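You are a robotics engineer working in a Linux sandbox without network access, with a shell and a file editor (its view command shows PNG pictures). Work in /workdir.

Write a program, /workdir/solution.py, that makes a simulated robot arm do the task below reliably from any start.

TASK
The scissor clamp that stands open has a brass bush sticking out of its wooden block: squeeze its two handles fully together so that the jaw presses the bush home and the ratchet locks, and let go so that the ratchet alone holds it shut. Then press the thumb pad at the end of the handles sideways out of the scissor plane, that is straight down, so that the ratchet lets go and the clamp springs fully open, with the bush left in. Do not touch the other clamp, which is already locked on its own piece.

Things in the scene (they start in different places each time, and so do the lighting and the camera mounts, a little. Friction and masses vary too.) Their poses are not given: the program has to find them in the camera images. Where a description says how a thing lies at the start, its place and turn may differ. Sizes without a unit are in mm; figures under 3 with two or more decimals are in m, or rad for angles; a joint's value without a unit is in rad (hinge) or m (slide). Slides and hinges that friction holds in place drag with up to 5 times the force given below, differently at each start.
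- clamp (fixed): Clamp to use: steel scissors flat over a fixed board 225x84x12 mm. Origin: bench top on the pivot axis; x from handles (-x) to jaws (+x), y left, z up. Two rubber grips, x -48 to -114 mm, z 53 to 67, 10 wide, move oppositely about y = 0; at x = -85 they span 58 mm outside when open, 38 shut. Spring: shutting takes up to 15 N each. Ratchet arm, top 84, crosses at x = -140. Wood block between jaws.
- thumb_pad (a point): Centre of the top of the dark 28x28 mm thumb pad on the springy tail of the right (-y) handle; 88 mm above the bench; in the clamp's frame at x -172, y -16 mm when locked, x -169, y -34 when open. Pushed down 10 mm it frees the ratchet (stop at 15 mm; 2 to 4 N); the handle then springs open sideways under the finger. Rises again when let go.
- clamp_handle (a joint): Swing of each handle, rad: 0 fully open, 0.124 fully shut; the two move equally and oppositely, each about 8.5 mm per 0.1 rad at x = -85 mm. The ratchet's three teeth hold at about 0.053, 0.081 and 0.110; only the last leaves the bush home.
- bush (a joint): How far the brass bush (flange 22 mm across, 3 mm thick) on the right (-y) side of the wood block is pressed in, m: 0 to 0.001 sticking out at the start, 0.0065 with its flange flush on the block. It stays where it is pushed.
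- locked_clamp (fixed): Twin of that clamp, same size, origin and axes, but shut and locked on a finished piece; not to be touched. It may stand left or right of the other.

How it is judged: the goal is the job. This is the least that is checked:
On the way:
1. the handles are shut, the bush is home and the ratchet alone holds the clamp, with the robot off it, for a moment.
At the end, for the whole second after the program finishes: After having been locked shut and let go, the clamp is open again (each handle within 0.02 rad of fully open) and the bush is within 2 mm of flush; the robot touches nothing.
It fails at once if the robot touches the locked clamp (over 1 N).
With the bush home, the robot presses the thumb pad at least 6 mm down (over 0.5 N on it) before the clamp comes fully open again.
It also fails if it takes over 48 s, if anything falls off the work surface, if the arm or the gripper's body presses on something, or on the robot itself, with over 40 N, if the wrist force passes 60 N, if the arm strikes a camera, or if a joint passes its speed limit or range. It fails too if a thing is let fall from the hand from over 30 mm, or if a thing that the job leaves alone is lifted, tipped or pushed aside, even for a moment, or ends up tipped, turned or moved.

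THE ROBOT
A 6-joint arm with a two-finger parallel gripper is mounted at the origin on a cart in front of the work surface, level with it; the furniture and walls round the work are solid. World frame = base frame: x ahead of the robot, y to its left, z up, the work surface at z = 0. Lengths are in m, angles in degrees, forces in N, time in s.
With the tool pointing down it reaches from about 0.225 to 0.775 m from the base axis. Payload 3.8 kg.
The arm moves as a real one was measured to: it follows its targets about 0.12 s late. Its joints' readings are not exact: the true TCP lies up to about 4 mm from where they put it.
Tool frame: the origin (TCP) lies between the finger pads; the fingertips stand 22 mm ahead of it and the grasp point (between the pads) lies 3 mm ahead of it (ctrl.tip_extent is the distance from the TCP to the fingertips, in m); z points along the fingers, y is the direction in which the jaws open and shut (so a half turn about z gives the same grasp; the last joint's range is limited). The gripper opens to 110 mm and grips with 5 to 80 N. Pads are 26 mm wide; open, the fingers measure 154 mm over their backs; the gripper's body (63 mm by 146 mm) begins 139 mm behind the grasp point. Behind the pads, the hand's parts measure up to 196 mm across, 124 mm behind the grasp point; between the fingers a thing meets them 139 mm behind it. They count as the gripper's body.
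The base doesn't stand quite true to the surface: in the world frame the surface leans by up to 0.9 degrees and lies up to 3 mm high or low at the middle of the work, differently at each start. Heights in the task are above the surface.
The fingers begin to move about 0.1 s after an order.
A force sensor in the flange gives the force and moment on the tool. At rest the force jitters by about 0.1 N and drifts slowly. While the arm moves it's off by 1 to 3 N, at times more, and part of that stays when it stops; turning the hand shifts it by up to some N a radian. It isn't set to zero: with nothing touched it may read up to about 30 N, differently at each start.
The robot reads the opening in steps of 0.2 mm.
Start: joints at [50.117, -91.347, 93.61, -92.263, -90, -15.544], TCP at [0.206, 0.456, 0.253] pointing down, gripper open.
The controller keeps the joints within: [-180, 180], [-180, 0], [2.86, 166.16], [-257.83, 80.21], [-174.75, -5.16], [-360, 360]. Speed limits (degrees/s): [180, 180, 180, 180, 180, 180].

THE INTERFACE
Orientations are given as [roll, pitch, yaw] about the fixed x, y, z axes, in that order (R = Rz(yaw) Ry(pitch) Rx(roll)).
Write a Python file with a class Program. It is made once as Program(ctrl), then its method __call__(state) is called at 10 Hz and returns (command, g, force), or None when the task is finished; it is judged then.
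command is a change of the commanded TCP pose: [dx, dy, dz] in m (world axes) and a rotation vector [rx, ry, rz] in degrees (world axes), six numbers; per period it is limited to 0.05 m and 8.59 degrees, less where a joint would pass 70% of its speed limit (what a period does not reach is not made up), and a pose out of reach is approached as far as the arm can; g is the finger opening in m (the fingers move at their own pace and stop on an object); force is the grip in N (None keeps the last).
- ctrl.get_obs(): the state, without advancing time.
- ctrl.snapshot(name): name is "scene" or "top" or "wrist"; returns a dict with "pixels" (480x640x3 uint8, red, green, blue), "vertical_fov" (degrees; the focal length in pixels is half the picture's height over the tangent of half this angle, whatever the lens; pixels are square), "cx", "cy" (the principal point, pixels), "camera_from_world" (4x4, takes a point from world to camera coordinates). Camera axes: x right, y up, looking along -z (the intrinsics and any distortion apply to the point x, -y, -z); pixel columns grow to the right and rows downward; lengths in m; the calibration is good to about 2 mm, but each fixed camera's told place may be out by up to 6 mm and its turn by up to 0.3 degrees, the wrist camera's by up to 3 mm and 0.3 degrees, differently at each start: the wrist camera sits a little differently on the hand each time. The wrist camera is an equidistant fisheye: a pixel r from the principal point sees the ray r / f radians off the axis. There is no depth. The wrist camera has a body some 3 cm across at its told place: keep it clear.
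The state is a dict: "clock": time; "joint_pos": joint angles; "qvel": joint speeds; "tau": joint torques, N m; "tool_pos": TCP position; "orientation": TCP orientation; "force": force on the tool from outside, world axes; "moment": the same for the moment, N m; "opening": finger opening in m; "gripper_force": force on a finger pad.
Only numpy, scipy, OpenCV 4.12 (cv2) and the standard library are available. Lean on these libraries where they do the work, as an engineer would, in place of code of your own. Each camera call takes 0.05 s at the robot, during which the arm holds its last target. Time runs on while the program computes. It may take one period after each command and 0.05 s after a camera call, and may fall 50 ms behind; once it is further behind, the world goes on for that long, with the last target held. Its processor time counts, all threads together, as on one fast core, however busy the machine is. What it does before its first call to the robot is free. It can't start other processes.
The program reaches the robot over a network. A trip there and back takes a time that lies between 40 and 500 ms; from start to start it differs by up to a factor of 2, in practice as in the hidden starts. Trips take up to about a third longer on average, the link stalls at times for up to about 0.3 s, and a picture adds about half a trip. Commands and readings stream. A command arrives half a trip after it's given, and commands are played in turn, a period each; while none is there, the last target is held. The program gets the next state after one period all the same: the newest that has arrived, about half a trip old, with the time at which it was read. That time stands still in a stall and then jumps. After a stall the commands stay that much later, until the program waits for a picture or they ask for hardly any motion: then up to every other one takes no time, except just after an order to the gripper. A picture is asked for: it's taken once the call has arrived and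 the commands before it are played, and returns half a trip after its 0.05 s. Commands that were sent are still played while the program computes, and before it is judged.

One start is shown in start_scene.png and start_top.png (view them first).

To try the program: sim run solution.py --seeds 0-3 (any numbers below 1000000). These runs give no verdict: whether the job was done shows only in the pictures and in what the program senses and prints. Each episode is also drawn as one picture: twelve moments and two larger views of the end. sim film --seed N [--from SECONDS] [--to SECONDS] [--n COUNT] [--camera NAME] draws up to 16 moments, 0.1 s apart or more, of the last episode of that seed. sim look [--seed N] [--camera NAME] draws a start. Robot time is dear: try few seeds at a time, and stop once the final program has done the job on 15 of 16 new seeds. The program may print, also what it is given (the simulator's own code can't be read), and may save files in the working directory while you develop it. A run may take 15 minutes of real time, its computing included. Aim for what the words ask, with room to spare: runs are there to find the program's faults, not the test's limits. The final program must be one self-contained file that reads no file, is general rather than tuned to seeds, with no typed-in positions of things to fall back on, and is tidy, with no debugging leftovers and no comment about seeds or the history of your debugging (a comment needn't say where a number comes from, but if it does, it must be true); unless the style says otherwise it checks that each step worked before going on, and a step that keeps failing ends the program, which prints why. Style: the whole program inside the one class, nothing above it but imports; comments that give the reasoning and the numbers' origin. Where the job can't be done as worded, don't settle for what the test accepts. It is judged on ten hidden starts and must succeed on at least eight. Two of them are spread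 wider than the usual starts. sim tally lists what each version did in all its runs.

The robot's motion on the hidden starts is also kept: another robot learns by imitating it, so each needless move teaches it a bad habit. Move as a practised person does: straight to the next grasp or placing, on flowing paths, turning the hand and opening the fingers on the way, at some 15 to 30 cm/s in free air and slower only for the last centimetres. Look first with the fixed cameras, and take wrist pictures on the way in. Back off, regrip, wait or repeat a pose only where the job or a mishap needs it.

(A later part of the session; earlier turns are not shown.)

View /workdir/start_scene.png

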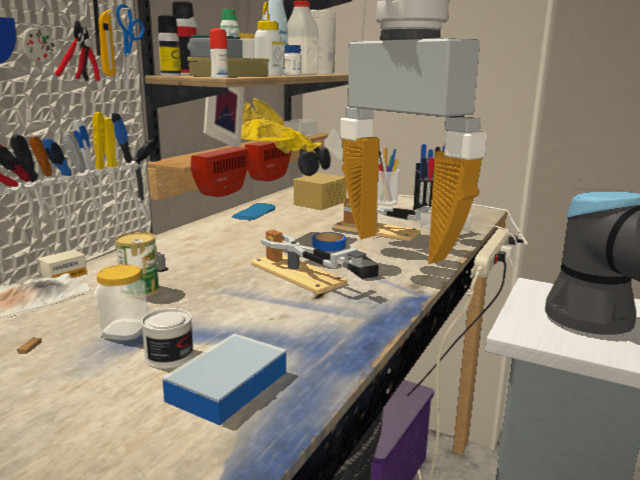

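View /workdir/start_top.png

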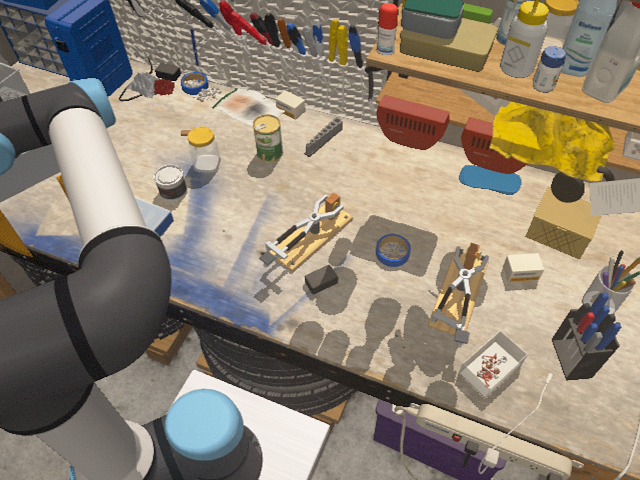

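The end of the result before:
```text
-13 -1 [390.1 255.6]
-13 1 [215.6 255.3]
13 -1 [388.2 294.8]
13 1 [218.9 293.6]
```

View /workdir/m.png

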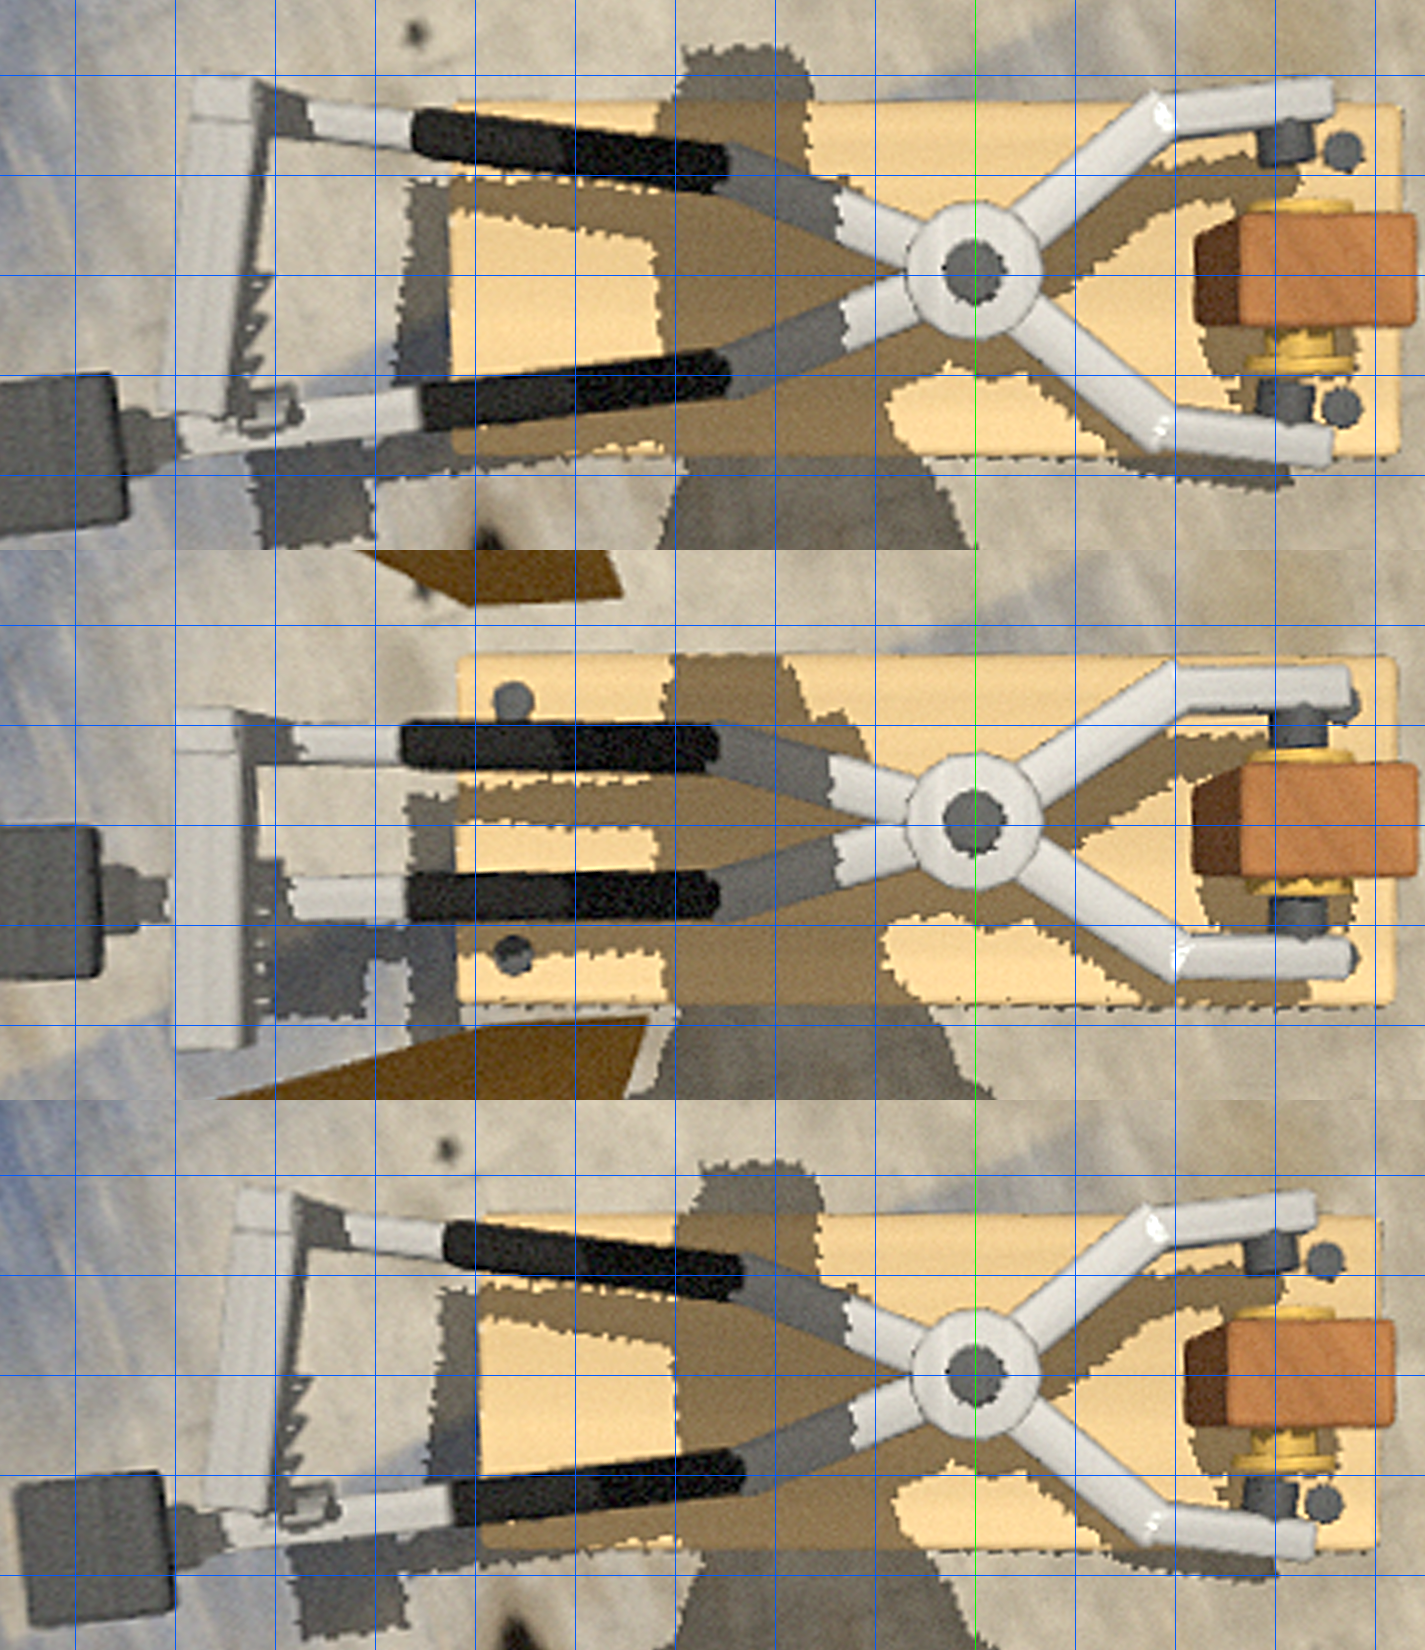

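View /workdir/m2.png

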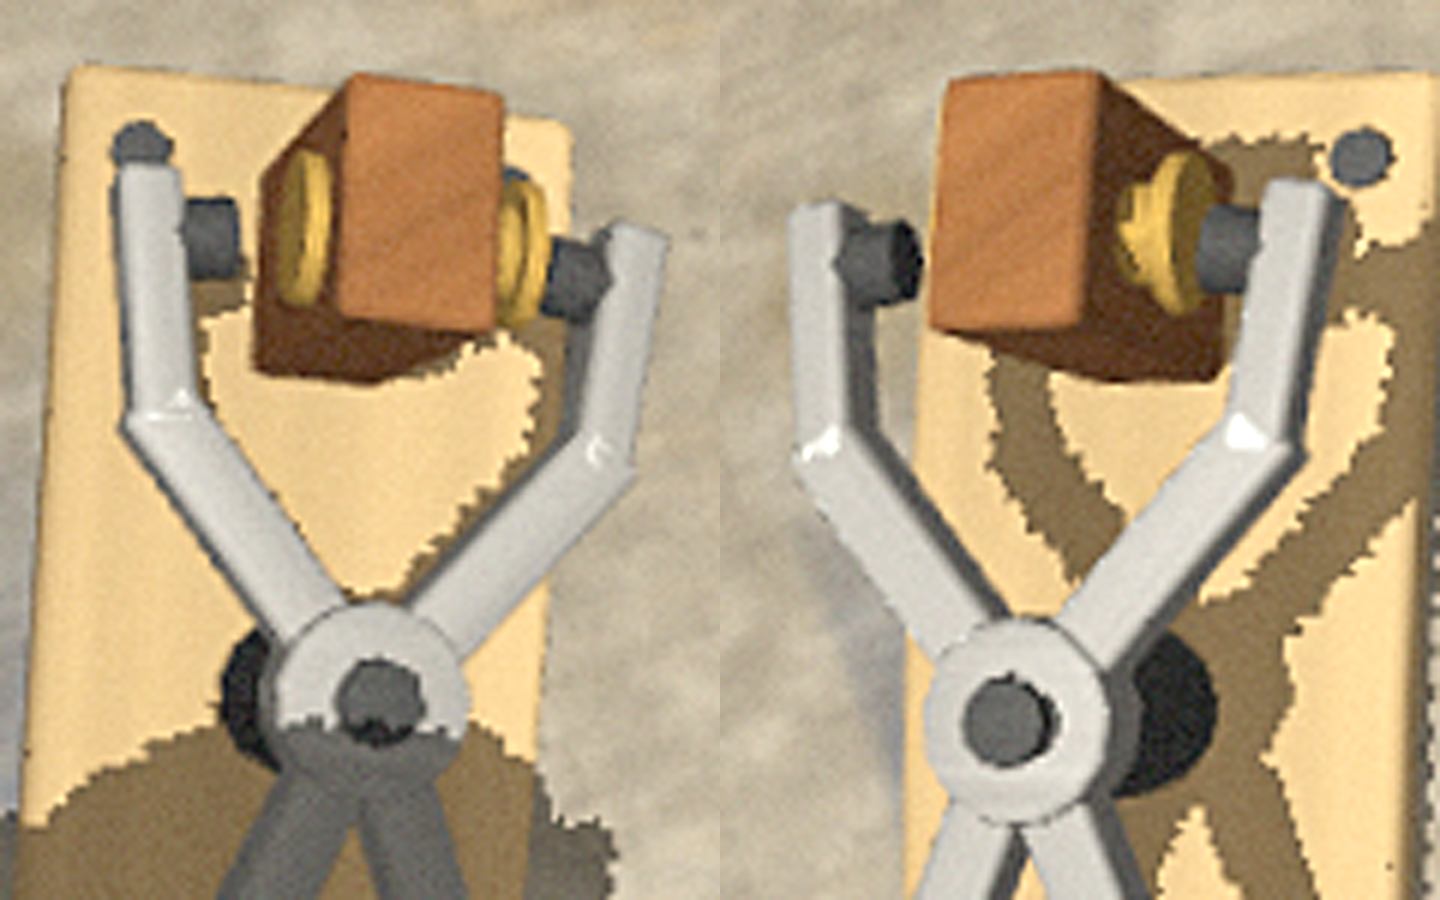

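```bash
cd /workdir; cat > solution.py <<'E'
import itertools

import cv2
import numpy as np
from scipy.optimize import least_squares
from scipy.spatial.transform import Rotation


class Program:
    """Squeeze the open scissor clamp until it locks, let go, then release it by its thumb pad.

    The top camera tells which clamp is open and roughly where it is; one wrist picture on
    the way in gives its exact pose. Two more check that it has locked and has opened.

    All lengths in here are mm and all angles rad; they are converted at the interface.
    A clamp pose is [x, y, z, yaw, handle], with handle the swing from fully open.
    """

    DT = 0.1            # control period, s
    TRIES = 3           # attempts at a step before giving up

    # The clamp, from the task's description.
    LOCKED = 0.110      # handle swing on the last tooth
    TOOTH_2 = 0.081     # ... and on the one before it
    GRIP_X = -85.0      # where the handles are squeezed
    GRIP_Z = 60.0       # middle of the grips' height
    OPEN_SPAN, SHUT_SPAN = 58.0, 38.0
    PAD_X, PAD_Z = -171.0, 88.0
    # The pad covers y -2..-30 when locked and -20..-48 when open, so a fingertip in the
    # overlap keeps it down for the whole of its swing.
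    PAD_Y = -24.5
    PAD_DEPTH = 12.5    # midway between release (10) and the stop (15)

    # Measured in wrist pictures: the swing at which the grips lie parallel, and the
    # centre of the block's top.
    PARALLEL = 0.12
    BLOCK_X, BLOCK_Z = 67.0, 80.0

    HOVER = (-90.0, 0.0, 140.0)   # TCP in the clamp's frame: the wrist camera sees it all
    APPROACH_OPENING = 82.0       # 10 mm clear of the open grips on either side
    SPEED = 300.0                 # top speed in free air, mm/s

    class Failure(Exception):
        """A step that cannot be completed; the message says why."""

    def __init__(self, ctrl):
        cv2.setNumThreads(1)      # all threads count as processor time
        self.ctrl = ctrl
        self.tip = 1000 * ctrl.tip_extent
        self.outline = self.make_outline()
        self.mount_error = np.zeros(3)
        self.force = 20.0
        self.steps = None

    def __call__(self, state):
        self.state = state
        self.tcp = 1000 * np.asarray(state["tool_pos"])
        self.opening = 1000 * state["opening"]
        if self.steps is None:
            self.target = self.tcp.copy()
            self.yaw = np.radians(state["orientation"][2])
            self.gap = self.opening
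            self.steps = self.job()
        try:
            return next(self.steps, None)
        except self.Failure as why:
            print("Stopped:", why)
            return None

    # ------------------------------------------------------------------ the job

    def job(self):
        yield from self.approach()
        yield from self.lock()
        yield from self.release()
        print("Done: the clamp was locked, and is open again.")

    def approach(self):
        """Find the open clamp and come to hover over its grips, knowing its exact pose."""
        self.calibrate_wrist(self.picture("wrist"))
        rough = self.find_open_clamp(self.picture("top"))
        for _ in range(self.TRIES):
            if rough is None:
                # The arm may have hidden it: look down on the middle of the arm's reach.
                yield from self.move([[420.0, 0.0, 280.0]], yaw=np.pi, gap=110.0)
                rough = self.find_open_clamp(self.picture("wrist"))
            if rough is None:
                rough = self.find_open_clamp(self.picture("top"))
            if rough is None:
                break
            self.clamp = rough
            hover = self.at(*self.HOVER)
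            above = np.r_[hover[:2], max(self.target[2], hover[2])]
            # Half a turn from the clamp's yaw puts the wrist camera on the jaws' side.
            yield from self.move([above, hover], yaw=rough[3] + np.pi, gap=self.APPROACH_OPENING)
            view = self.picture("wrist")
            # The top camera's stated errors come to some 20 mm at its range and slant.
            guess, _ = self.search(view, rough, reach=24.0)
            pose, share = self.fit(view, guess, free=[0, 1, 2, 3, 4])
            if share > 0.6 and pose[4] < self.TOOTH_2 / 2:
                self.clamp = pose
                return
            rough = None
        raise self.Failure("no open clamp could be found")

    def lock(self):
        """Squeeze, let go and move over the thumb pad; again and harder if it did not lock."""
        grasp = self.at(self.GRIP_X, 0, self.GRIP_Z + 3)   # the pads' centre is 3 mm past the TCP
        over_grips = self.at(self.GRIP_X, 0, 135)
        over_pad = self.at(self.PAD_X, self.PAD_Y, self.PAD_Z + self.tip + 12)
        before_pad = self.at(-130, -10, 140)
        way_in = [self.at(self.GRIP_X, 0, 110), grasp]
        # Shutting takes up to 15 N a side; twice that is enough even if one finger does it all.
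        for force in np.linspace(32.0, 56.0, self.TRIES):
            yield from self.move(way_in, yaw=self.clamp[3] + np.pi, gap=self.APPROACH_OPENING,
                                 speed=170.0, gap_span=(0.0, 0.3), guard=20.0)
            yield from self.squeeze(force)
            yield from self.let_go()
            # Straight up out of the grips, over the ratchet arm, the fingers shutting on the way.
            yield from self.move([over_grips, before_pad, over_pad], gap=0.0, speed=200.0,
                                 gap_span=(0.45, 0.9))
            handle = self.read_handle()
            if handle > (self.LOCKED + self.TOOTH_2) / 2:
                return
            print(f"The ratchet is not on its last tooth (handles at {handle:.3f} rad).")
            way_in = [before_pad, over_grips, over_grips, grasp]
        yield from self.move([self.at(self.PAD_X, self.PAD_Y, 150)])
        raise self.Failure("the clamp does not lock")

    def squeeze(self, force):
        """Shut the fingers on the grips until they have come to rest."""
        self.force = force
        start, free = self.target.copy(), self.wrist_force()
        along, across = self.at(1, 0, 0) - self.at(0, 0, 0), self.at(0, 1, 0) - self.at(0, 0, 0)
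        aside, last = 0.0, np.inf
        for _ in range(25):
            self.gap = max(self.gap - (14.0 if self.gap > self.OPEN_SPAN + 10 else 8.0), 20.0)
            # The grips' outer faces, 24 mm off the axis, swing 0.124 rad: they draw the fingers
            # 3 mm away from the pivot, so go with them. Give way to a sideways push as well:
            # it means that the hand is off centre and one finger does the work.
            shut = np.clip((self.OPEN_SPAN - self.gap) / (self.OPEN_SPAN - self.SHUT_SPAN), 0, 1)
            push = (self.wrist_force() - free) @ across
            if abs(push) > 6.0:
                aside += 0.02 * push      # a fifth of the arm's give, about 0.1 mm/N, a period
            yield self.command(start - 3.0 * shut * along + aside * across)
            at_rest = self.state["clock"] > self.read_at and abs(self.opening - last) < 0.3
            if at_rest and self.opening < self.SHUT_SPAN:
                break
            last = self.opening
        self.clamp[:3] += aside * across

    def let_go(self):
        """Open the fingers wide enough to clear the grips even if they spring back."""
        self.gap = self.OPEN_SPAN + 10
        for _ in range(20):
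            yield self.command(self.target)
            if self.opening > self.SHUT_SPAN + 4:
                self.force = 20.0
                return
        raise self.Failure("the fingers do not open")

    def release(self):
        """Press the thumb pad and lift off; again and deeper if the clamp did not open."""
        clear = self.at(self.PAD_X, self.PAD_Y, self.PAD_Z + self.tip + 30)
        over_pad = self.at(self.PAD_X, self.PAD_Y, self.PAD_Z + self.tip + 8)
        for attempt in range(self.TRIES):
            if attempt:
                yield from self.move([over_pad], speed=100.0)
            yield from self.press(self.PAD_DEPTH + 1.5 * attempt)
            yield from self.move([clear], speed=150.0)
            handle = self.read_handle()
            if handle < 0.02:
                return
            print(f"The clamp has not opened (handles at {handle:.3f} rad).")
        raise self.Failure("the ratchet does not let go")

    def press(self, depth):
        """Push the pad down by depth, counted from where the fingertips feel it."""
        spot = self.at(self.PAD_X, self.PAD_Y, self.PAD_Z + self.tip)
        free = self.wrist_force()
        top, touched, last_z, held = spot[2], False, self.tcp[2], 0
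        for _ in range(40):
            load = (self.wrist_force() - free)[2]
            if not touched and self.state["gripper_force"] > 0.3:
                # The pad's top lies between this reading and the one before.
                touched, top = True, np.clip(top, self.tcp[2], last_z)
            last_z = self.tcp[2]
            goal = top - depth
            held += abs(self.tcp[2] - goal) < 1.0
            if held >= 3 or load > 12.0:
                return
            yield self.command(np.r_[spot[:2], max(goal, self.target[2] - 3.0)])

    def read_handle(self):
        """Measure the handles' swing in a wrist picture."""
        for _ in range(self.TRIES):
            view = self.picture("wrist")
            guesses = np.tile(self.clamp, (14, 1))
            guesses[:, 4] = np.linspace(0.0, 0.13, 14)
            guess = guesses[np.argmax(self.contrast(view, guesses))]
            pose, share = self.fit(view, guess, free=[0, 1, 4], grips_only=True)
            if share > 0.6:
                return pose[4]
        raise self.Failure("the grips cannot be made out in the wrist picture")

    # ------------------------------------------------------------------ motion

    def at(self, x, y, z):
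        """A point of the clamp's frame, in the world."""
        return self.clamp[:3] + Rotation.from_euler("z", self.clamp[3]).apply([x, y, z])

    def wrist_force(self):
        return np.array(self.state["force"])

    def command(self, position, yaw=None):
        """The order that takes the commanded pose to position and yaw."""
        turn = 0.0 if yaw is None else yaw - self.yaw
        change = np.r_[(position - self.target) / 1000, 0.0, 0.0, np.degrees(turn)]
        self.target, self.yaw = np.array(position), self.yaw + turn
        self.read_at = self.state["clock"]
        return change, self.gap / 1000, self.force

    def move(self, points, yaw=None, gap=None, speed=SPEED, gap_span=(0.2, 0.8), guard=None):
        """Follow the Bezier curve through the control points, easing in and out.

        The hand turns to yaw all along the way; the fingers go to gap over the share of the
        way given by gap_span. A rise of the upward force past guard ends the program.
        """
        curve = np.array([self.target, *points], float)[:, None]
        u = np.linspace(0, 1, 100)[:, None]
        while len(curve) > 1:
            curve = curve[:-1] * (1 - u) + curve[1:] * u
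        curve = curve[0]
        way = np.r_[0, np.cumsum(np.linalg.norm(np.diff(curve, axis=0), axis=1))]
        yaw0, gap0, free = self.yaw, self.gap, self.wrist_force()
        turn = 0.0 if yaw is None else (yaw - yaw0 + np.pi) % (2 * np.pi) - np.pi
        # Cruise between two ramps of 0.4 s; turning at 1 rad/s is far inside the joints' limits.
        count = max(int(np.ceil(max(way[-1] / speed, abs(turn)) / self.DT)) + 4, 5)
        ticks = np.arange(count) + 0.5
        pace = np.sin(np.pi / 2 * np.minimum(np.minimum(ticks, ticks[::-1]) / 4, 1)) ** 2
        for done in np.cumsum(pace) / pace.sum():
            if guard and (self.wrist_force() - free)[2] > guard:
                yield from self.move([self.tcp + [0, 0, 60]])
                raise self.Failure("the fingers met something on the way down to the grips")
            if gap is not None:
                self.gap = np.interp(done, gap_span, [gap0, gap])
            position = np.array([np.interp(done * way[-1], way, c) for c in curve.T])
            yield self.command(position, yaw0 + done * turn)

    # ------------------------------------------------------------------ cameras

    def picture(self, name):
        """Take a picture; keep its calibration and the layers in which the parts stand out."""
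        shot = self.ctrl.snapshot(name)
        red, green, blue = cv2.split(shot["pixels"].astype(np.float32))
        total = red + green + blue + 24       # the offset keeps noise down in the darkest parts
        flip = np.diag([1.0, -1.0, -1.0])     # to x right, y down, z ahead
        pose = np.asarray(shot["camera_from_world"])
        rotation, shift = flip @ pose[:3, :3], flip @ pose[:3, 3] * 1000
        if name == "wrist":
            shift = shift + self.mount_error
        # Logarithms and colour ratios give the same contrast in light and in shadow. The
        # ratios are scaled so that each part stands about 1 above its surroundings.
        layers = {"dark": -np.log(total), "block": 6 * (red - green) / total,
                  "finger": 3 * (red - blue) / total}
        return {"rotation": rotation, "shift": shift, "eye": -rotation.T @ shift,
                "focal": len(red) / 2 / np.tan(np.radians(shot["vertical_fov"]) / 2),
                "centre": np.array([shot["cx"], shot["cy"]]), "fisheye": name == "wrist",
                **{key: cv2.GaussianBlur(layer, (0, 0), 0.7) for key, layer in layers.items()}}

    @staticmethod
    def project(view, points):
        q = points @ view["rotation"].T + view["shift"]
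        if view["fisheye"]:
            radius = np.sqrt(q[..., :1] ** 2 + q[..., 1:2] ** 2) + 1e-9
            scale = np.arctan2(radius, q[..., 2:]) / radius
        else:
            scale = 1 / q[..., 2:]
        return view["centre"] + view["focal"] * scale * q[..., :2]

    @staticmethod
    def sample(layer, pixels):
        return cv2.remap(layer, pixels.astype(np.float32), None, cv2.INTER_LINEAR,
                         borderMode=cv2.BORDER_REPLICATE)

    def find_edges(self, view, layers, points, normals, reach):
        """Near each point, find where its layer falls most steeply along the outward normal.

        Returns the edges' pixels, their normals in the picture, and which of them are clear.
        """
        pixels = self.project(view, points)
        across = self.project(view, points + normals) - pixels
        across /= np.linalg.norm(across, axis=1, keepdims=True)
        offsets = np.arange(-reach - 1, reach + 1.01, 0.25)
        lines = pixels[:, None] + offsets[:, None] * across[:, None]
        profiles = np.empty(lines.shape[:2])
        for name in set(layers):
            profiles[layers == name] = self.sample(view[name], lines[layers == name])
        fall = profiles[:, :-8] - profiles[:, 8:]     # over 2 pixels
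        found = pixels + offsets[4:-4][fall.argmax(axis=1), None] * across
        return found, across, fall.max(axis=1) > 0.2

    def calibrate_wrist(self, view):
        """Find the wrist camera's shift on the hand from where it sees the open fingers.

        The arm must be at rest. The edges used are each pad's tip and its side away from
        the camera, both seen against the background.
        """
        points, normals = [], []
        for side in (-1, 1):
            y = side * self.opening / 2
            points += [[x, y, self.tip] for x in np.linspace(-10, 10, 10)]
            points += [[13, y, z] for z in np.linspace(self.tip - 5, self.tip - 40, 10)]
            normals += [[0, -side, 0]] * 20
        hand = Rotation.from_euler("xyz", self.state["orientation"], degrees=True)
        points, normals = self.tcp + hand.apply(points), hand.apply(normals)
        layers = np.full(len(points), "finger")
        found, across, clear = self.find_edges(view, layers, points, normals, reach=10)

        def misfit(error):
            pixels = self.project({**view, "shift": view["shift"] + error}, points)
            return np.r_[((pixels - found) * across).sum(axis=1)[clear], 0.1 * error]

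        error = least_squares(misfit, np.zeros(3), loss="cauchy", f_scale=1.0).x
        if np.linalg.norm(error) < 8.0:       # beyond the stated errors: keep the told mount
            self.mount_error = error

    # ------------------------------------------------------------------ the clamp's model

    def make_outline(self):
        """Points on the outlines of the grips, pad, pivot cap and block, with the grips parallel.

        Sizes not in the task's description were measured in wrist pictures. Each point has its
        outward normal, the lower and upper height of its wall, and the handle it moves with.
        """
        rows = []

        def box(part, x0, x1, y0, y1, low, high, handle, along, across):
            for t in np.linspace(0.1, 0.9, along):
                x = x0 + t * (x1 - x0)
                rows.append((part, x, y0, 0, -1, low, high, handle))
                rows.append((part, x, y1, 0, 1, low, high, handle))
            for t in np.linspace(0.3, 0.7, across):
                y = y0 + t * (y1 - y0)
                rows.append((part, x0, y, -1, 0, low, high, handle))
                rows.append((part, x1, y, 1, 0, low, high, handle))

        box("grip", -114, -51, 9, 19, 56, 64, 1, along=8, across=2)
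        box("grip", -114, -51, -19, -9, 56, 64, -1, along=8, across=2)
        box("pad", -186, -158, -28, 0, 84, self.PAD_Z, -1, along=4, across=4)
        box("block", self.BLOCK_X - 17, self.BLOCK_X + 17, -11, 11, 12, self.BLOCK_Z, 0,
            along=2, across=5)
        for angle in np.linspace(0, 2 * np.pi, 10, endpoint=False):
            c, s = np.cos(angle), np.sin(angle)
            rows.append(("cap", 6 * c, 6 * s, c, s, 71, 74, 0))
        part, x, y, nx, ny, low, high, handle = map(np.array, zip(*rows))
        return {"part": part, "layer": np.where(part == "block", "block", "dark"),
                "point": x + 1j * y, "normal": nx + 1j * ny,
                "low": low, "high": high, "handle": handle}

    def silhouette(self, view, poses):
        """World points and outward normals of the outline as this camera sees it, per pose."""
        model = self.outline
        x, y, z, yaw, handle = np.moveaxis(np.asarray(poses)[..., None], -2, 0)
        turn = np.exp(1j * (yaw + model["handle"] * (handle - self.PARALLEL)))
        point, normal = x + 1j * y + turn * model["point"], turn * model["normal"]
        # A wall that faces the camera is seen down to its foot; any other ends at its top.
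        facing = ((complex(*view["eye"][:2]) - point) * normal.conj()).real > 0
        height = z + np.where(facing, model["low"], model["high"])
        return (np.stack([point.real, point.imag, height], axis=-1),
                np.stack([normal.real, normal.imag, np.zeros_like(height)], axis=-1))

    def contrast(self, view, poses):
        """Score poses by how much each part differs from what lies just outside it (best 1)."""
        points, normals = self.silhouette(view, poses)
        inner = self.project(view, points - 4.5 * normals)
        outer = self.project(view, points + 4.5 * normals)
        score = 0.0
        for name in ("dark", "block"):
            own = self.outline["layer"] == name
            step = self.sample(view[name], inner[:, own]) - self.sample(view[name], outer[:, own])
            score = score + np.tanh(step).sum(axis=1)
        return score / len(own)

    def search(self, view, pose, reach):
        """The best pose within reach of pose, open or locked, on ever finer grids."""
        def grid(count, step):
            return step * np.arange(-count, count + 1)

        wide = grid(int(reach / 4), 4.0)
        poses = np.array(list(itertools.product(
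            pose[0] + wide, pose[1] + wide, pose[2:3], pose[3] + grid(1, 0.05), [0, self.LOCKED])))
        for step in (2.0, 1.0, 1.0):
            best = poses[np.argmax(self.contrast(view, poses))]
            near = grid(1, step)
            poses = best + np.array(list(itertools.product(near, near, [0], near / 100, [0])))
        scores = self.contrast(view, poses)
        return poses[np.argmax(scores)], scores.max()

    def fit(self, view, pose, free, grips_only=False):
        """Fit the free entries of pose to the edges; also returns the share of edges that agree."""
        pose = np.array(pose, float)
        part = self.outline["part"]
        used = part == "grip" if grips_only else np.full(len(part), True)
        for reach in (5, 2.5):
            points, normals = self.silhouette(view, pose)
            found, across, clear = self.find_edges(view, self.outline["layer"], points, normals, reach)
            clear &= used
            start = pose[free]

            def misfit(values):
                pose[free] = values
                pixels = self.project(view, self.silhouette(view, pose)[0])
                # The weak pull to the start only settles what the edges leave open.
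                return np.r_[((pixels - found) * across).sum(axis=1)[clear], 0.05 * (values - start)]

            scale = np.array([1, 1, 1, 0.01, 0.01])[free]
            result = least_squares(misfit, start, x_scale=scale, loss="soft_l1", f_scale=0.5,
                                   ftol=1e-3)
            pose[free] = result.x
        return pose, np.sum(np.abs(result.fun[:-len(free)]) < 1.2) / used.sum()

    def find_open_clamp(self, view):
        """Search the bench for clamps; returns the rough pose of the open one, or None."""
        cell, margin = 4.0, 32
        xs, ys = np.arange(120, 960, cell), np.arange(-720, 720, cell)   # reach, plus the margin
        x, y = np.meshgrid(xs, ys, indexing="ij")

        def plan(layer, height):
            points = np.stack([x, y, np.full_like(x, height)], axis=-1)
            plan_view = self.sample(view[layer], self.project(view, points))
            narrow = cv2.morphologyEx(plan_view, cv2.MORPH_TOPHAT, np.ones((11, 11), np.uint8))
            return cv2.blur(np.minimum(narrow, 1.5 if layer == "dark" else 1.0), (2, 2))

        def shifted(image, offset):
            i, j = margin + round(offset.real / cell), margin + round(offset.imag / cell)
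            return image[i:i + len(xs) - 2 * margin, j:j + len(ys) - 2 * margin]

        # Every place and turn is tried at once as a pivot with two dark bars behind it and
        # the block ahead.
        grips, block = plan("dark", self.GRIP_Z), plan("block", self.BLOCK_Z - 5)
        yaws = np.radians(np.arange(-180, 180, 5))
        votes = []
        for yaw in yaws:
            states = []
            for swing in (self.PARALLEL, self.PARALLEL - self.LOCKED):
                bars = [sum(shifted(grips, np.exp(1j * (yaw - side * swing)) * complex(along, 14 * side))
                            for along in (-58, -74, -90, -106)) for side in (-1, 1)]
                states.append(np.minimum(*bars) / 4)
            votes.append(np.maximum(*states) * shifted(block, np.exp(1j * yaw) * self.BLOCK_X))
        votes = np.array(votes)
        peaks = votes.max(axis=0)
        clamps = []
        for _ in range(4):
            i, j = np.unravel_index(np.argmax(peaks), peaks.shape)
            peaks[max(i - 12, 0):i + 13, max(j - 12, 0):j + 13] = 0
            guess = [xs[margin + i], ys[margin + j], 0.0, yaws[np.argmax(votes[:, i, j])], 0.0]
            clamps.append(self.search(view, np.array(guess), reach=8.0))
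        self.found = clamps
        opened = [(pose, score) for pose, score in clamps if score > 0.4 and pose[4] == 0]
        return max(opened, key=lambda clamp: clamp[1])[0] if opened else None
E
cat > off.py <<'E'
import pickle,time,numpy as np,cv2
from solution import Program
np.set_printoptions(precision=3,suppress=True,linewidth=200)
class C:
    tip_extent=.022
    def snapshot(s,n):return s.shot
c=C();p=Program(c)
def view(shot,n):c.shot=shot;return p.picture(n)
def setst(st):p.state=st;p.tcp=st['tool_pos']*1000;p.opening=st['opening']*1000
def draw(shot,v,pose,k=3):
    I=cv2.resize(shot['pixels'][...,::-1],None,fx=k,fy=k,interpolation=cv2.INTER_CUBIC)
    uv=(p.project(v,p.silhouette(v,pose)[0])+.5)*k-.5
    for u in uv:cv2.circle(I,tuple(int(round(a)) for a in u),1,(0,255,0),-1)
    return I,uv
if __name__=='__main__':
  for k in (0,1):
    d=pickle.load(open(f'data/g{k}.pkl','rb'));setst(d['st']);p.mount_error=np.zeros(3)
    t=time.time();p.calibrate_wrist(view(d['wrist'],'wrist'));print(p.mount_error,time.time()-t)
    t=time.time();r=p.find_open_clamp(view(d['top'],'top'));print(r,time.time()-t)
    for f in p.found:print('  ',f)
  P,L=pickle.load(open('data/ex1.pkl','rb'))
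  for t_,n,s,o in P:
    if n!='wrist' or t_=='start':continue
    t=time.time();v=view(s,n);g,sc=p.search(v,r,24);t1=time.time();f,sh=p.fit(v,g,[0,1,2,3,4]);print(t_,g,'%.2f'%sc,f,'%.2f'%sh,'%.3f %.3f'%(t1-t,time.time()-t1))
    if t_=='above':cv2.imwrite('m.png',draw(s,v,f,4)[0][120:1680,900:1600])
E
OMP_NUM_THREADS=1 python3 off.py
```

View /workdir/m.png

```text
[0. 0. 0.] 0.10196828842163086
[ 514.    -180.       0.       0.155    0.   ] 0.31232166290283203
   (array([528.   , 270.   ,   0.   ,   0.349,   0.11 ]), np.float32(0.5428044))
   (array([ 514.   , -180.   ,    0.   ,    0.155,    0.   ]), np.float32(0.5843603))
   (array([ 282.  , -318.  ,    0.  ,   -0.92,    0.11]), np.float32(0.16778202))
   (array([566.   , 352.   ,   0.   ,  -1.252,   0.11 ]), np.float32(0.12674329))
[0. 0. 0.] 0.01254892349243164
[622.    180.      0.     -0.359   0.   ] 0.07292604446411133
   (array([622.   , 180.   ,   0.   ,  -0.359,   0.   ]), np.float32(0.658586))
   (array([655.   , -47.   ,   0.   ,   0.591,   0.11 ]), np.float32(0.5711017))
   (array([ 274.  , -310.  ,    0.  ,   -0.93,    0.11]), np.float32(0.16104332))
   (array([ 505.   , -599.   ,    0.   ,    0.137,    0.11 ]), np.float32(0.14141902))
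left [609.    186.      0.     -0.339   0.   ] 0.56 [610.08  184.337   3.833  -0.336   0.   ] 0.69 0.212 0.014
right [610.    187.      0.     -0.319   0.   ] 0.60 [610.052 184.519   4.367  -0.346  -0.006] 0.75 0.028 0.011
back [610.    183.      0.     -0.329   0.   ] 0.64 [610.24  184.082   3.46   -0.341  -0.005] 0.72 0.025 0.013
above [610.    185.      0.     -0.349   0.   ] 0.70 [609.832 184.319   4.355  -0.34   -0.003] 0.89 0.023 0.013
down [609.    185.      0.     -0.359   0.   ] 0.59 [609.942 183.834   3.207  -0.341  -0.003] 0.65 0.029 0.022
shut [609.    184.      0.     -0.359   0.11 ] 0.55 [610.265 183.797   3.595  -0.341   0.124] 0.56 0.027 0.021
rel [608.    183.      0.     -0.329   0.11 ] 0.61 [610.058 183.858   2.995  -0.342   0.107] 0.66 0.032 0.024
up [610.    187.      0.     -0.339   0.11 ] 0.69 [609.83  184.376   4.388  -0.339   0.108] 0.90 0.027 0.022
overpad [613.    182.      0.     -0.329   0.11 ] 0.57 [611.834 184.118  -0.724  -0.346   0.105] 0.61 0.028 0.018
pressed [613.    185.      0.     -0.299   0.11 ] 0.54 [611.328 183.93    1.537  -0.344   0.105] 0.55 0.028 0.019
end [611.    182.      0.     -0.339   0.11 ] 0.59 [611.655 184.096  -0.188  -0.345   0.105] 0.61 0.028 0.015
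```

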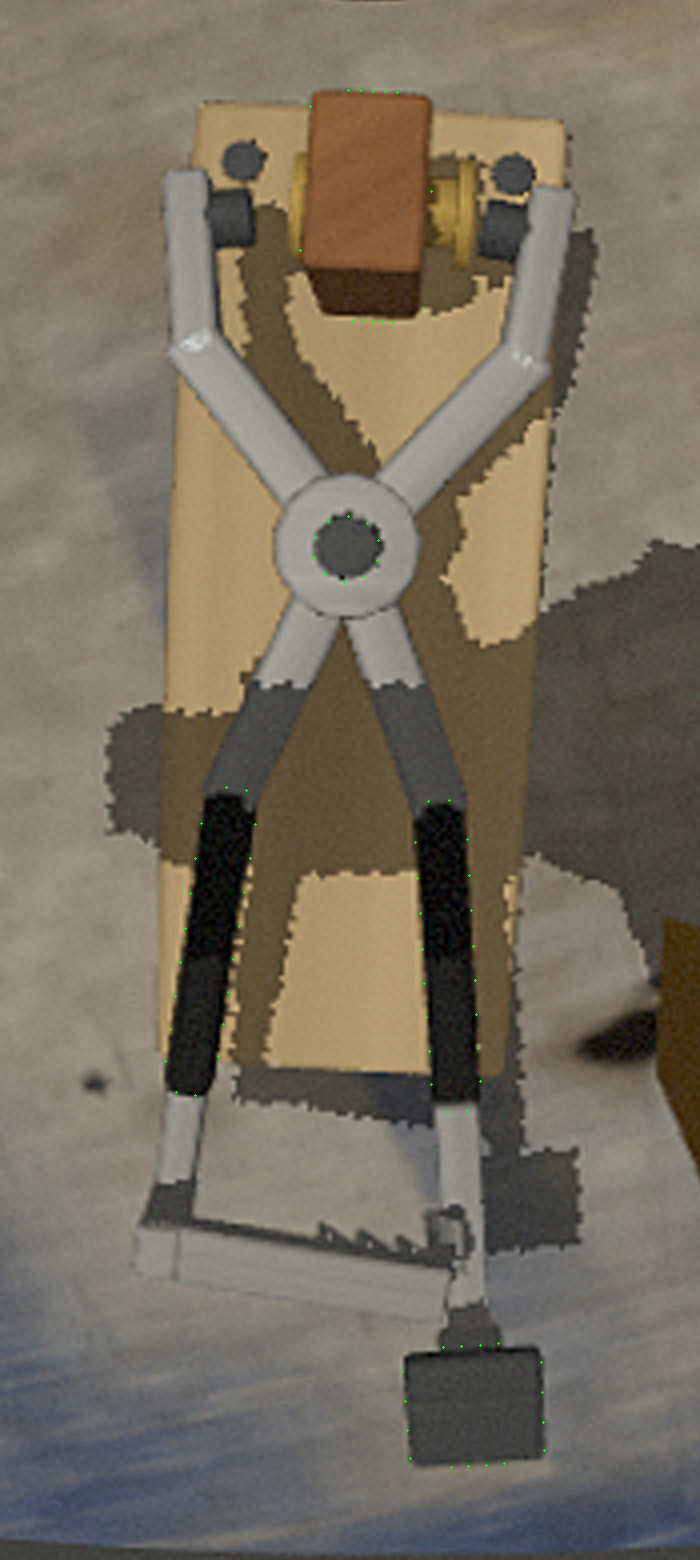

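```bash
cd /workdir; cat > off2.py <<'E'
from off import *
from scipy.spatial.transform import Rotation
O=[]
for k in (0,1):
    d=pickle.load(open(f'data/g{k}.pkl','rb'));setst(d['st']);v=view(d['wrist'],'wrist')
    fe=p.find_edges
    def spy(view,layers,points,normals,reach):
        r=fe(view,layers,points,normals,reach);px=p.project(view,points)
        print(((r[0]-px)*r[1]).sum(1),r[2].sum())
        I=cv2.resize(d['wrist']['pixels'][...,::-1],None,fx=4,fy=4,interpolation=cv2.INTER_CUBIC)
        for u,col in ((px,(0,0,255)),(r[0],(0,255,0))):
            for a in (u+.5)*4-.5:cv2.circle(I,(int(a[0]),int(a[1])),2,col,-1)
        O.append(I[960:1700,500:1900]);return r
    p.find_edges=spy;p.calibrate_wrist(v);p.find_edges=fe
cv2.imwrite('m.png',np.vstack(O))
P,L=pickle.load(open('data/ex1.pkl','rb'))
m=p.outline
for t_,n,s,o in P:
    if n!='wrist' or t_ not in('left','right','back','above','up','rel'):continue
    v=view(s,n);f=np.array([610,184.2,3.8,-.340,.11 if t_ in('up','rel') else 0])
    pt,nr=p.silhouette(v,f);a,b,cl=p.find_edges(v,m['layer'],pt,nr,3);px=p.project(v,pt)
    sc=np.linalg.norm(p.project(v,pt+nr)-px,axis=1);r=((a-px)*b).sum(1)/sc
    out=[]
    for part in('grip','pad','block'):
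      for h in (1,-1,0):
        for nn in (1,-1,1j,-1j):
          q=(m['part']==part)&(m['handle']==h)&(m['normal']==nn)
          if q.any():out.append('%s%d%s %4.1f'%(part[0],h,{1:'+x',-1:'-x',1j:'+y',-1j:'-y'}[nn],np.median(r[q&cl]) if (q&cl).any() else np.nan))
    print('%6s'%t_,'|'.join(out))
E
python3 off2.py
```

View /workdir/m.png

```text
[ 3.25  3.25  4.    3.75  3.75  3.75  3.5   4.    4.    3.75  4.75  4.75  5.75  5.75  5.    5.    5.    5.25  5.25  5.5  -3.5  -4.75 -4.   -4.25 -3.75 -3.   -3.25 -3.5  -4.   -3.25 -2.25 -1.5  -1.75
 -2.   -1.5  -1.5  -1.5  -1.5  -1.25 -1.25] 40
[-0.75  0.    0.   -0.25 -0.5  -0.5  -0.75 -1.   -1.   -1.    0.75  0.75  0.75  0.75  0.75  0.75  0.25  1.    0.5   0.5  -0.5  -0.75  0.    0.5   0.25  0.   -0.25  0.5   0.25 -0.25  2.5   2.5   3.
  3.    2.75  3.75  2.75  3.75  3.75  4.  ] 40
  left g1+x -1.5|g1-x  0.1|g1+y -0.4|g1-y  0.1|g-1+x -1.8|g-1-x  nan|g-1+y -0.9|g-1-y -0.1|p-1+x  nan|p-1-x  3.4|p-1+y -0.6|p-1-y  nan|b0+x -0.4|b0-x -1.2|b0+y -0.1|b0-y -0.6
 right g1+x -2.6|g1-x  nan|g1+y  1.3|g1-y -2.1|g-1+x -1.5|g-1-x -1.2|g-1+y  0.4|g-1-y -1.2|p-1+x -1.0|p-1-x  0.4|p-1+y -0.1|p-1-y -0.8|b0+x -0.4|b0-x -0.9|b0+y -0.4|b0-y -2.7
  back g1+x  1.9|g1-x -1.1|g1+y  0.1|g1-y -0.7|g-1+x  1.7|g-1-x -2.2|g-1+y -0.4|g-1-y  0.1|p-1+x -0.4|p-1-x -0.5|p-1+y -0.7|p-1-y  0.6|b0+x  nan|b0-x  nan|b0+y  nan|b0-y  nan
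 above g1+x -1.7|g1-x  0.7|g1+y  0.1|g1-y -0.7|g-1+x -1.3|g-1-x -1.7|g-1+y -0.3|g-1-y -0.1|p-1+x -1.1|p-1-x  0.1|p-1+y -0.4|p-1-y  0.7|b0+x -0.4|b0-x -0.7|b0+y  0.0|b0-y -0.9
   rel g1+x -1.8|g1-x  1.5|g1+y  0.0|g1-y -0.3|g-1+x -1.8|g-1-x -0.7|g-1+y -0.5|g-1-y  0.3|p-1+x  nan|p-1-x  nan|p-1+y  nan|p-1-y  nan|b0+x -0.6|b0-x -1.0|b0+y -0.6|b0-y -0.4
    up g1+x -1.7|g1-x  0.5|g1+y  0.0|g1-y -0.7|g-1+x -1.4|g-1-x -1.0|g-1+y -0.2|g-1-y -0.2|p-1+x -1.3|p-1-x  0.5|p-1+y -0.6|p-1-y  0.7|b0+x -0.5|b0-x -0.6|b0+y  0.1|b0-y -1.3
```

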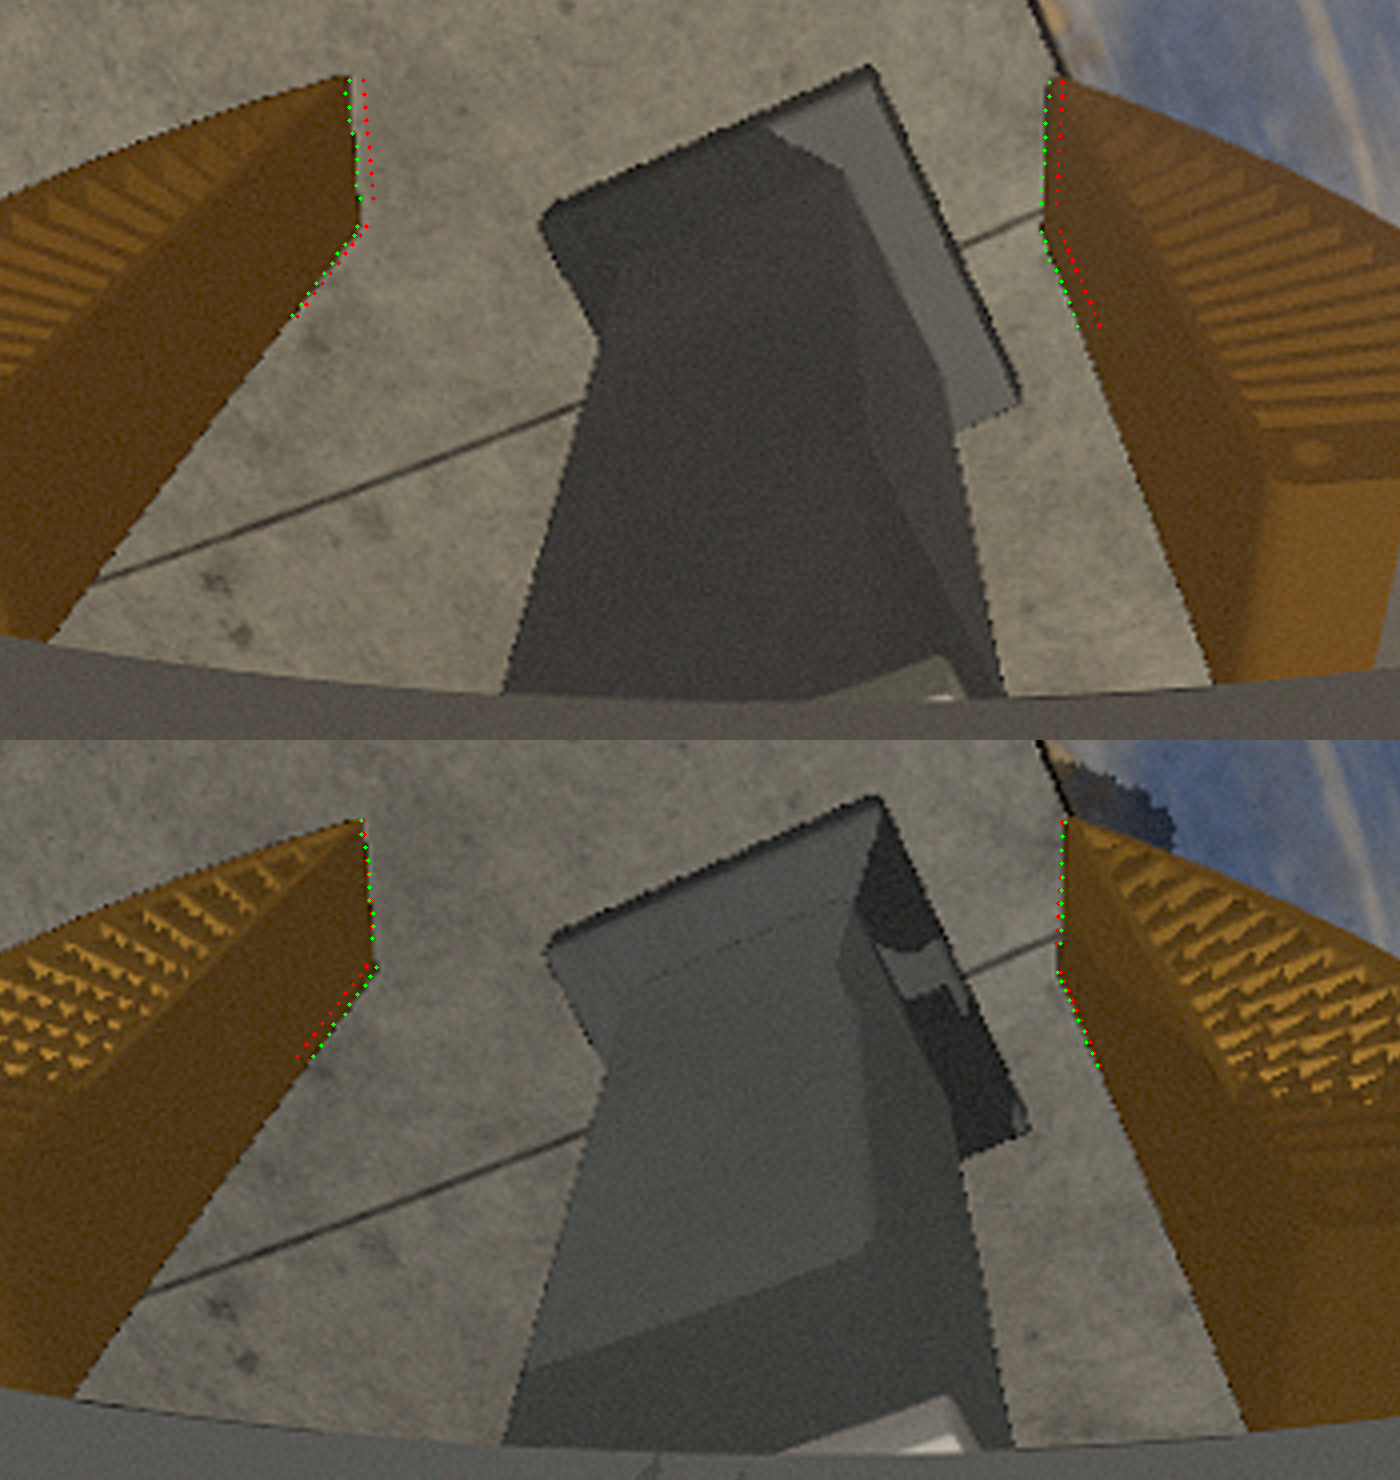

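```bash
cd /workdir; cat > off3.py <<'E'
from off import *
import solution
ls=solution.least_squares
def spy(*a,**k):
    r=ls(*a,**k);print(r.x,r.status,r.nfev,r.fun.round(1));return r
solution.least_squares=spy
for k in (0,1):
    d=pickle.load(open(f'data/g{k}.pkl','rb'));setst(d['st']);p.mount_error=np.zeros(3);v=view(d['wrist'],'wrist');p.calibrate_wrist(v)
E
python3 off3.py; sed -i 's/loss="cauchy", f_scale=1.0/loss="soft_l1"/' solution.py; python3 off3.py
```

```text
[-2.38  27.356 -4.518] 2 9 [ 0.2  0.2 -0.4 -0.1 -0.   0.   0.4 -0.1 -0.   0.3 -0.4 -0.3 -1.2 -1.  -0.1  0.1  0.3  0.2  0.4  0.4 -0.7  0.7  0.1  0.6  0.2 -0.4  0.   0.5  1.1  0.5 -0.2 -0.8 -0.5 -0.1 -0.5 -0.3 -0.1  0.  -0.
  0.2 -0.2  2.7 -0.5]
[ 0.327 33.975 -6.075] 2 11 [-0.3 -0.9 -0.8 -0.4 -0.1  0.   0.4  0.7  0.8  0.9 -0.6 -0.5 -0.4 -0.3 -0.2 -0.   0.6  0.   0.7  0.9  0.1  0.5 -0.  -0.3  0.1  0.6  1.   0.4  0.9  1.5 -0.8 -0.6 -0.9 -0.7 -0.2 -0.9  0.4 -0.3 -0.
  0.1  0.   3.4 -0.6]
[-2.392 25.759 -4.039] 2 9 [ 0.2  0.3 -0.4 -0.1  0.   0.1  0.4 -0.   0.   0.3 -0.4 -0.3 -1.1 -1.  -0.1  0.1  0.3  0.2  0.4  0.4 -0.6  0.8  0.2  0.6  0.3 -0.3  0.1  0.5  1.1  0.5 -0.2 -0.8 -0.5 -0.1 -0.5 -0.4 -0.2 -0.  -0.1
  0.1 -0.2  2.6 -0.4]
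[ 0.332 32.038 -5.535] 2 9 [-0.2 -0.9 -0.8 -0.4 -0.1  0.   0.4  0.7  0.8  0.9 -0.6 -0.5 -0.4 -0.3 -0.2 -0.1  0.6 -0.   0.6  0.8  0.2  0.6  0.1 -0.2  0.2  0.6  1.   0.5  0.9  1.5 -0.8 -0.6 -0.9 -0.7 -0.2 -1.   0.3 -0.4 -0.1
 -0.1  0.   3.2 -0.6]
```

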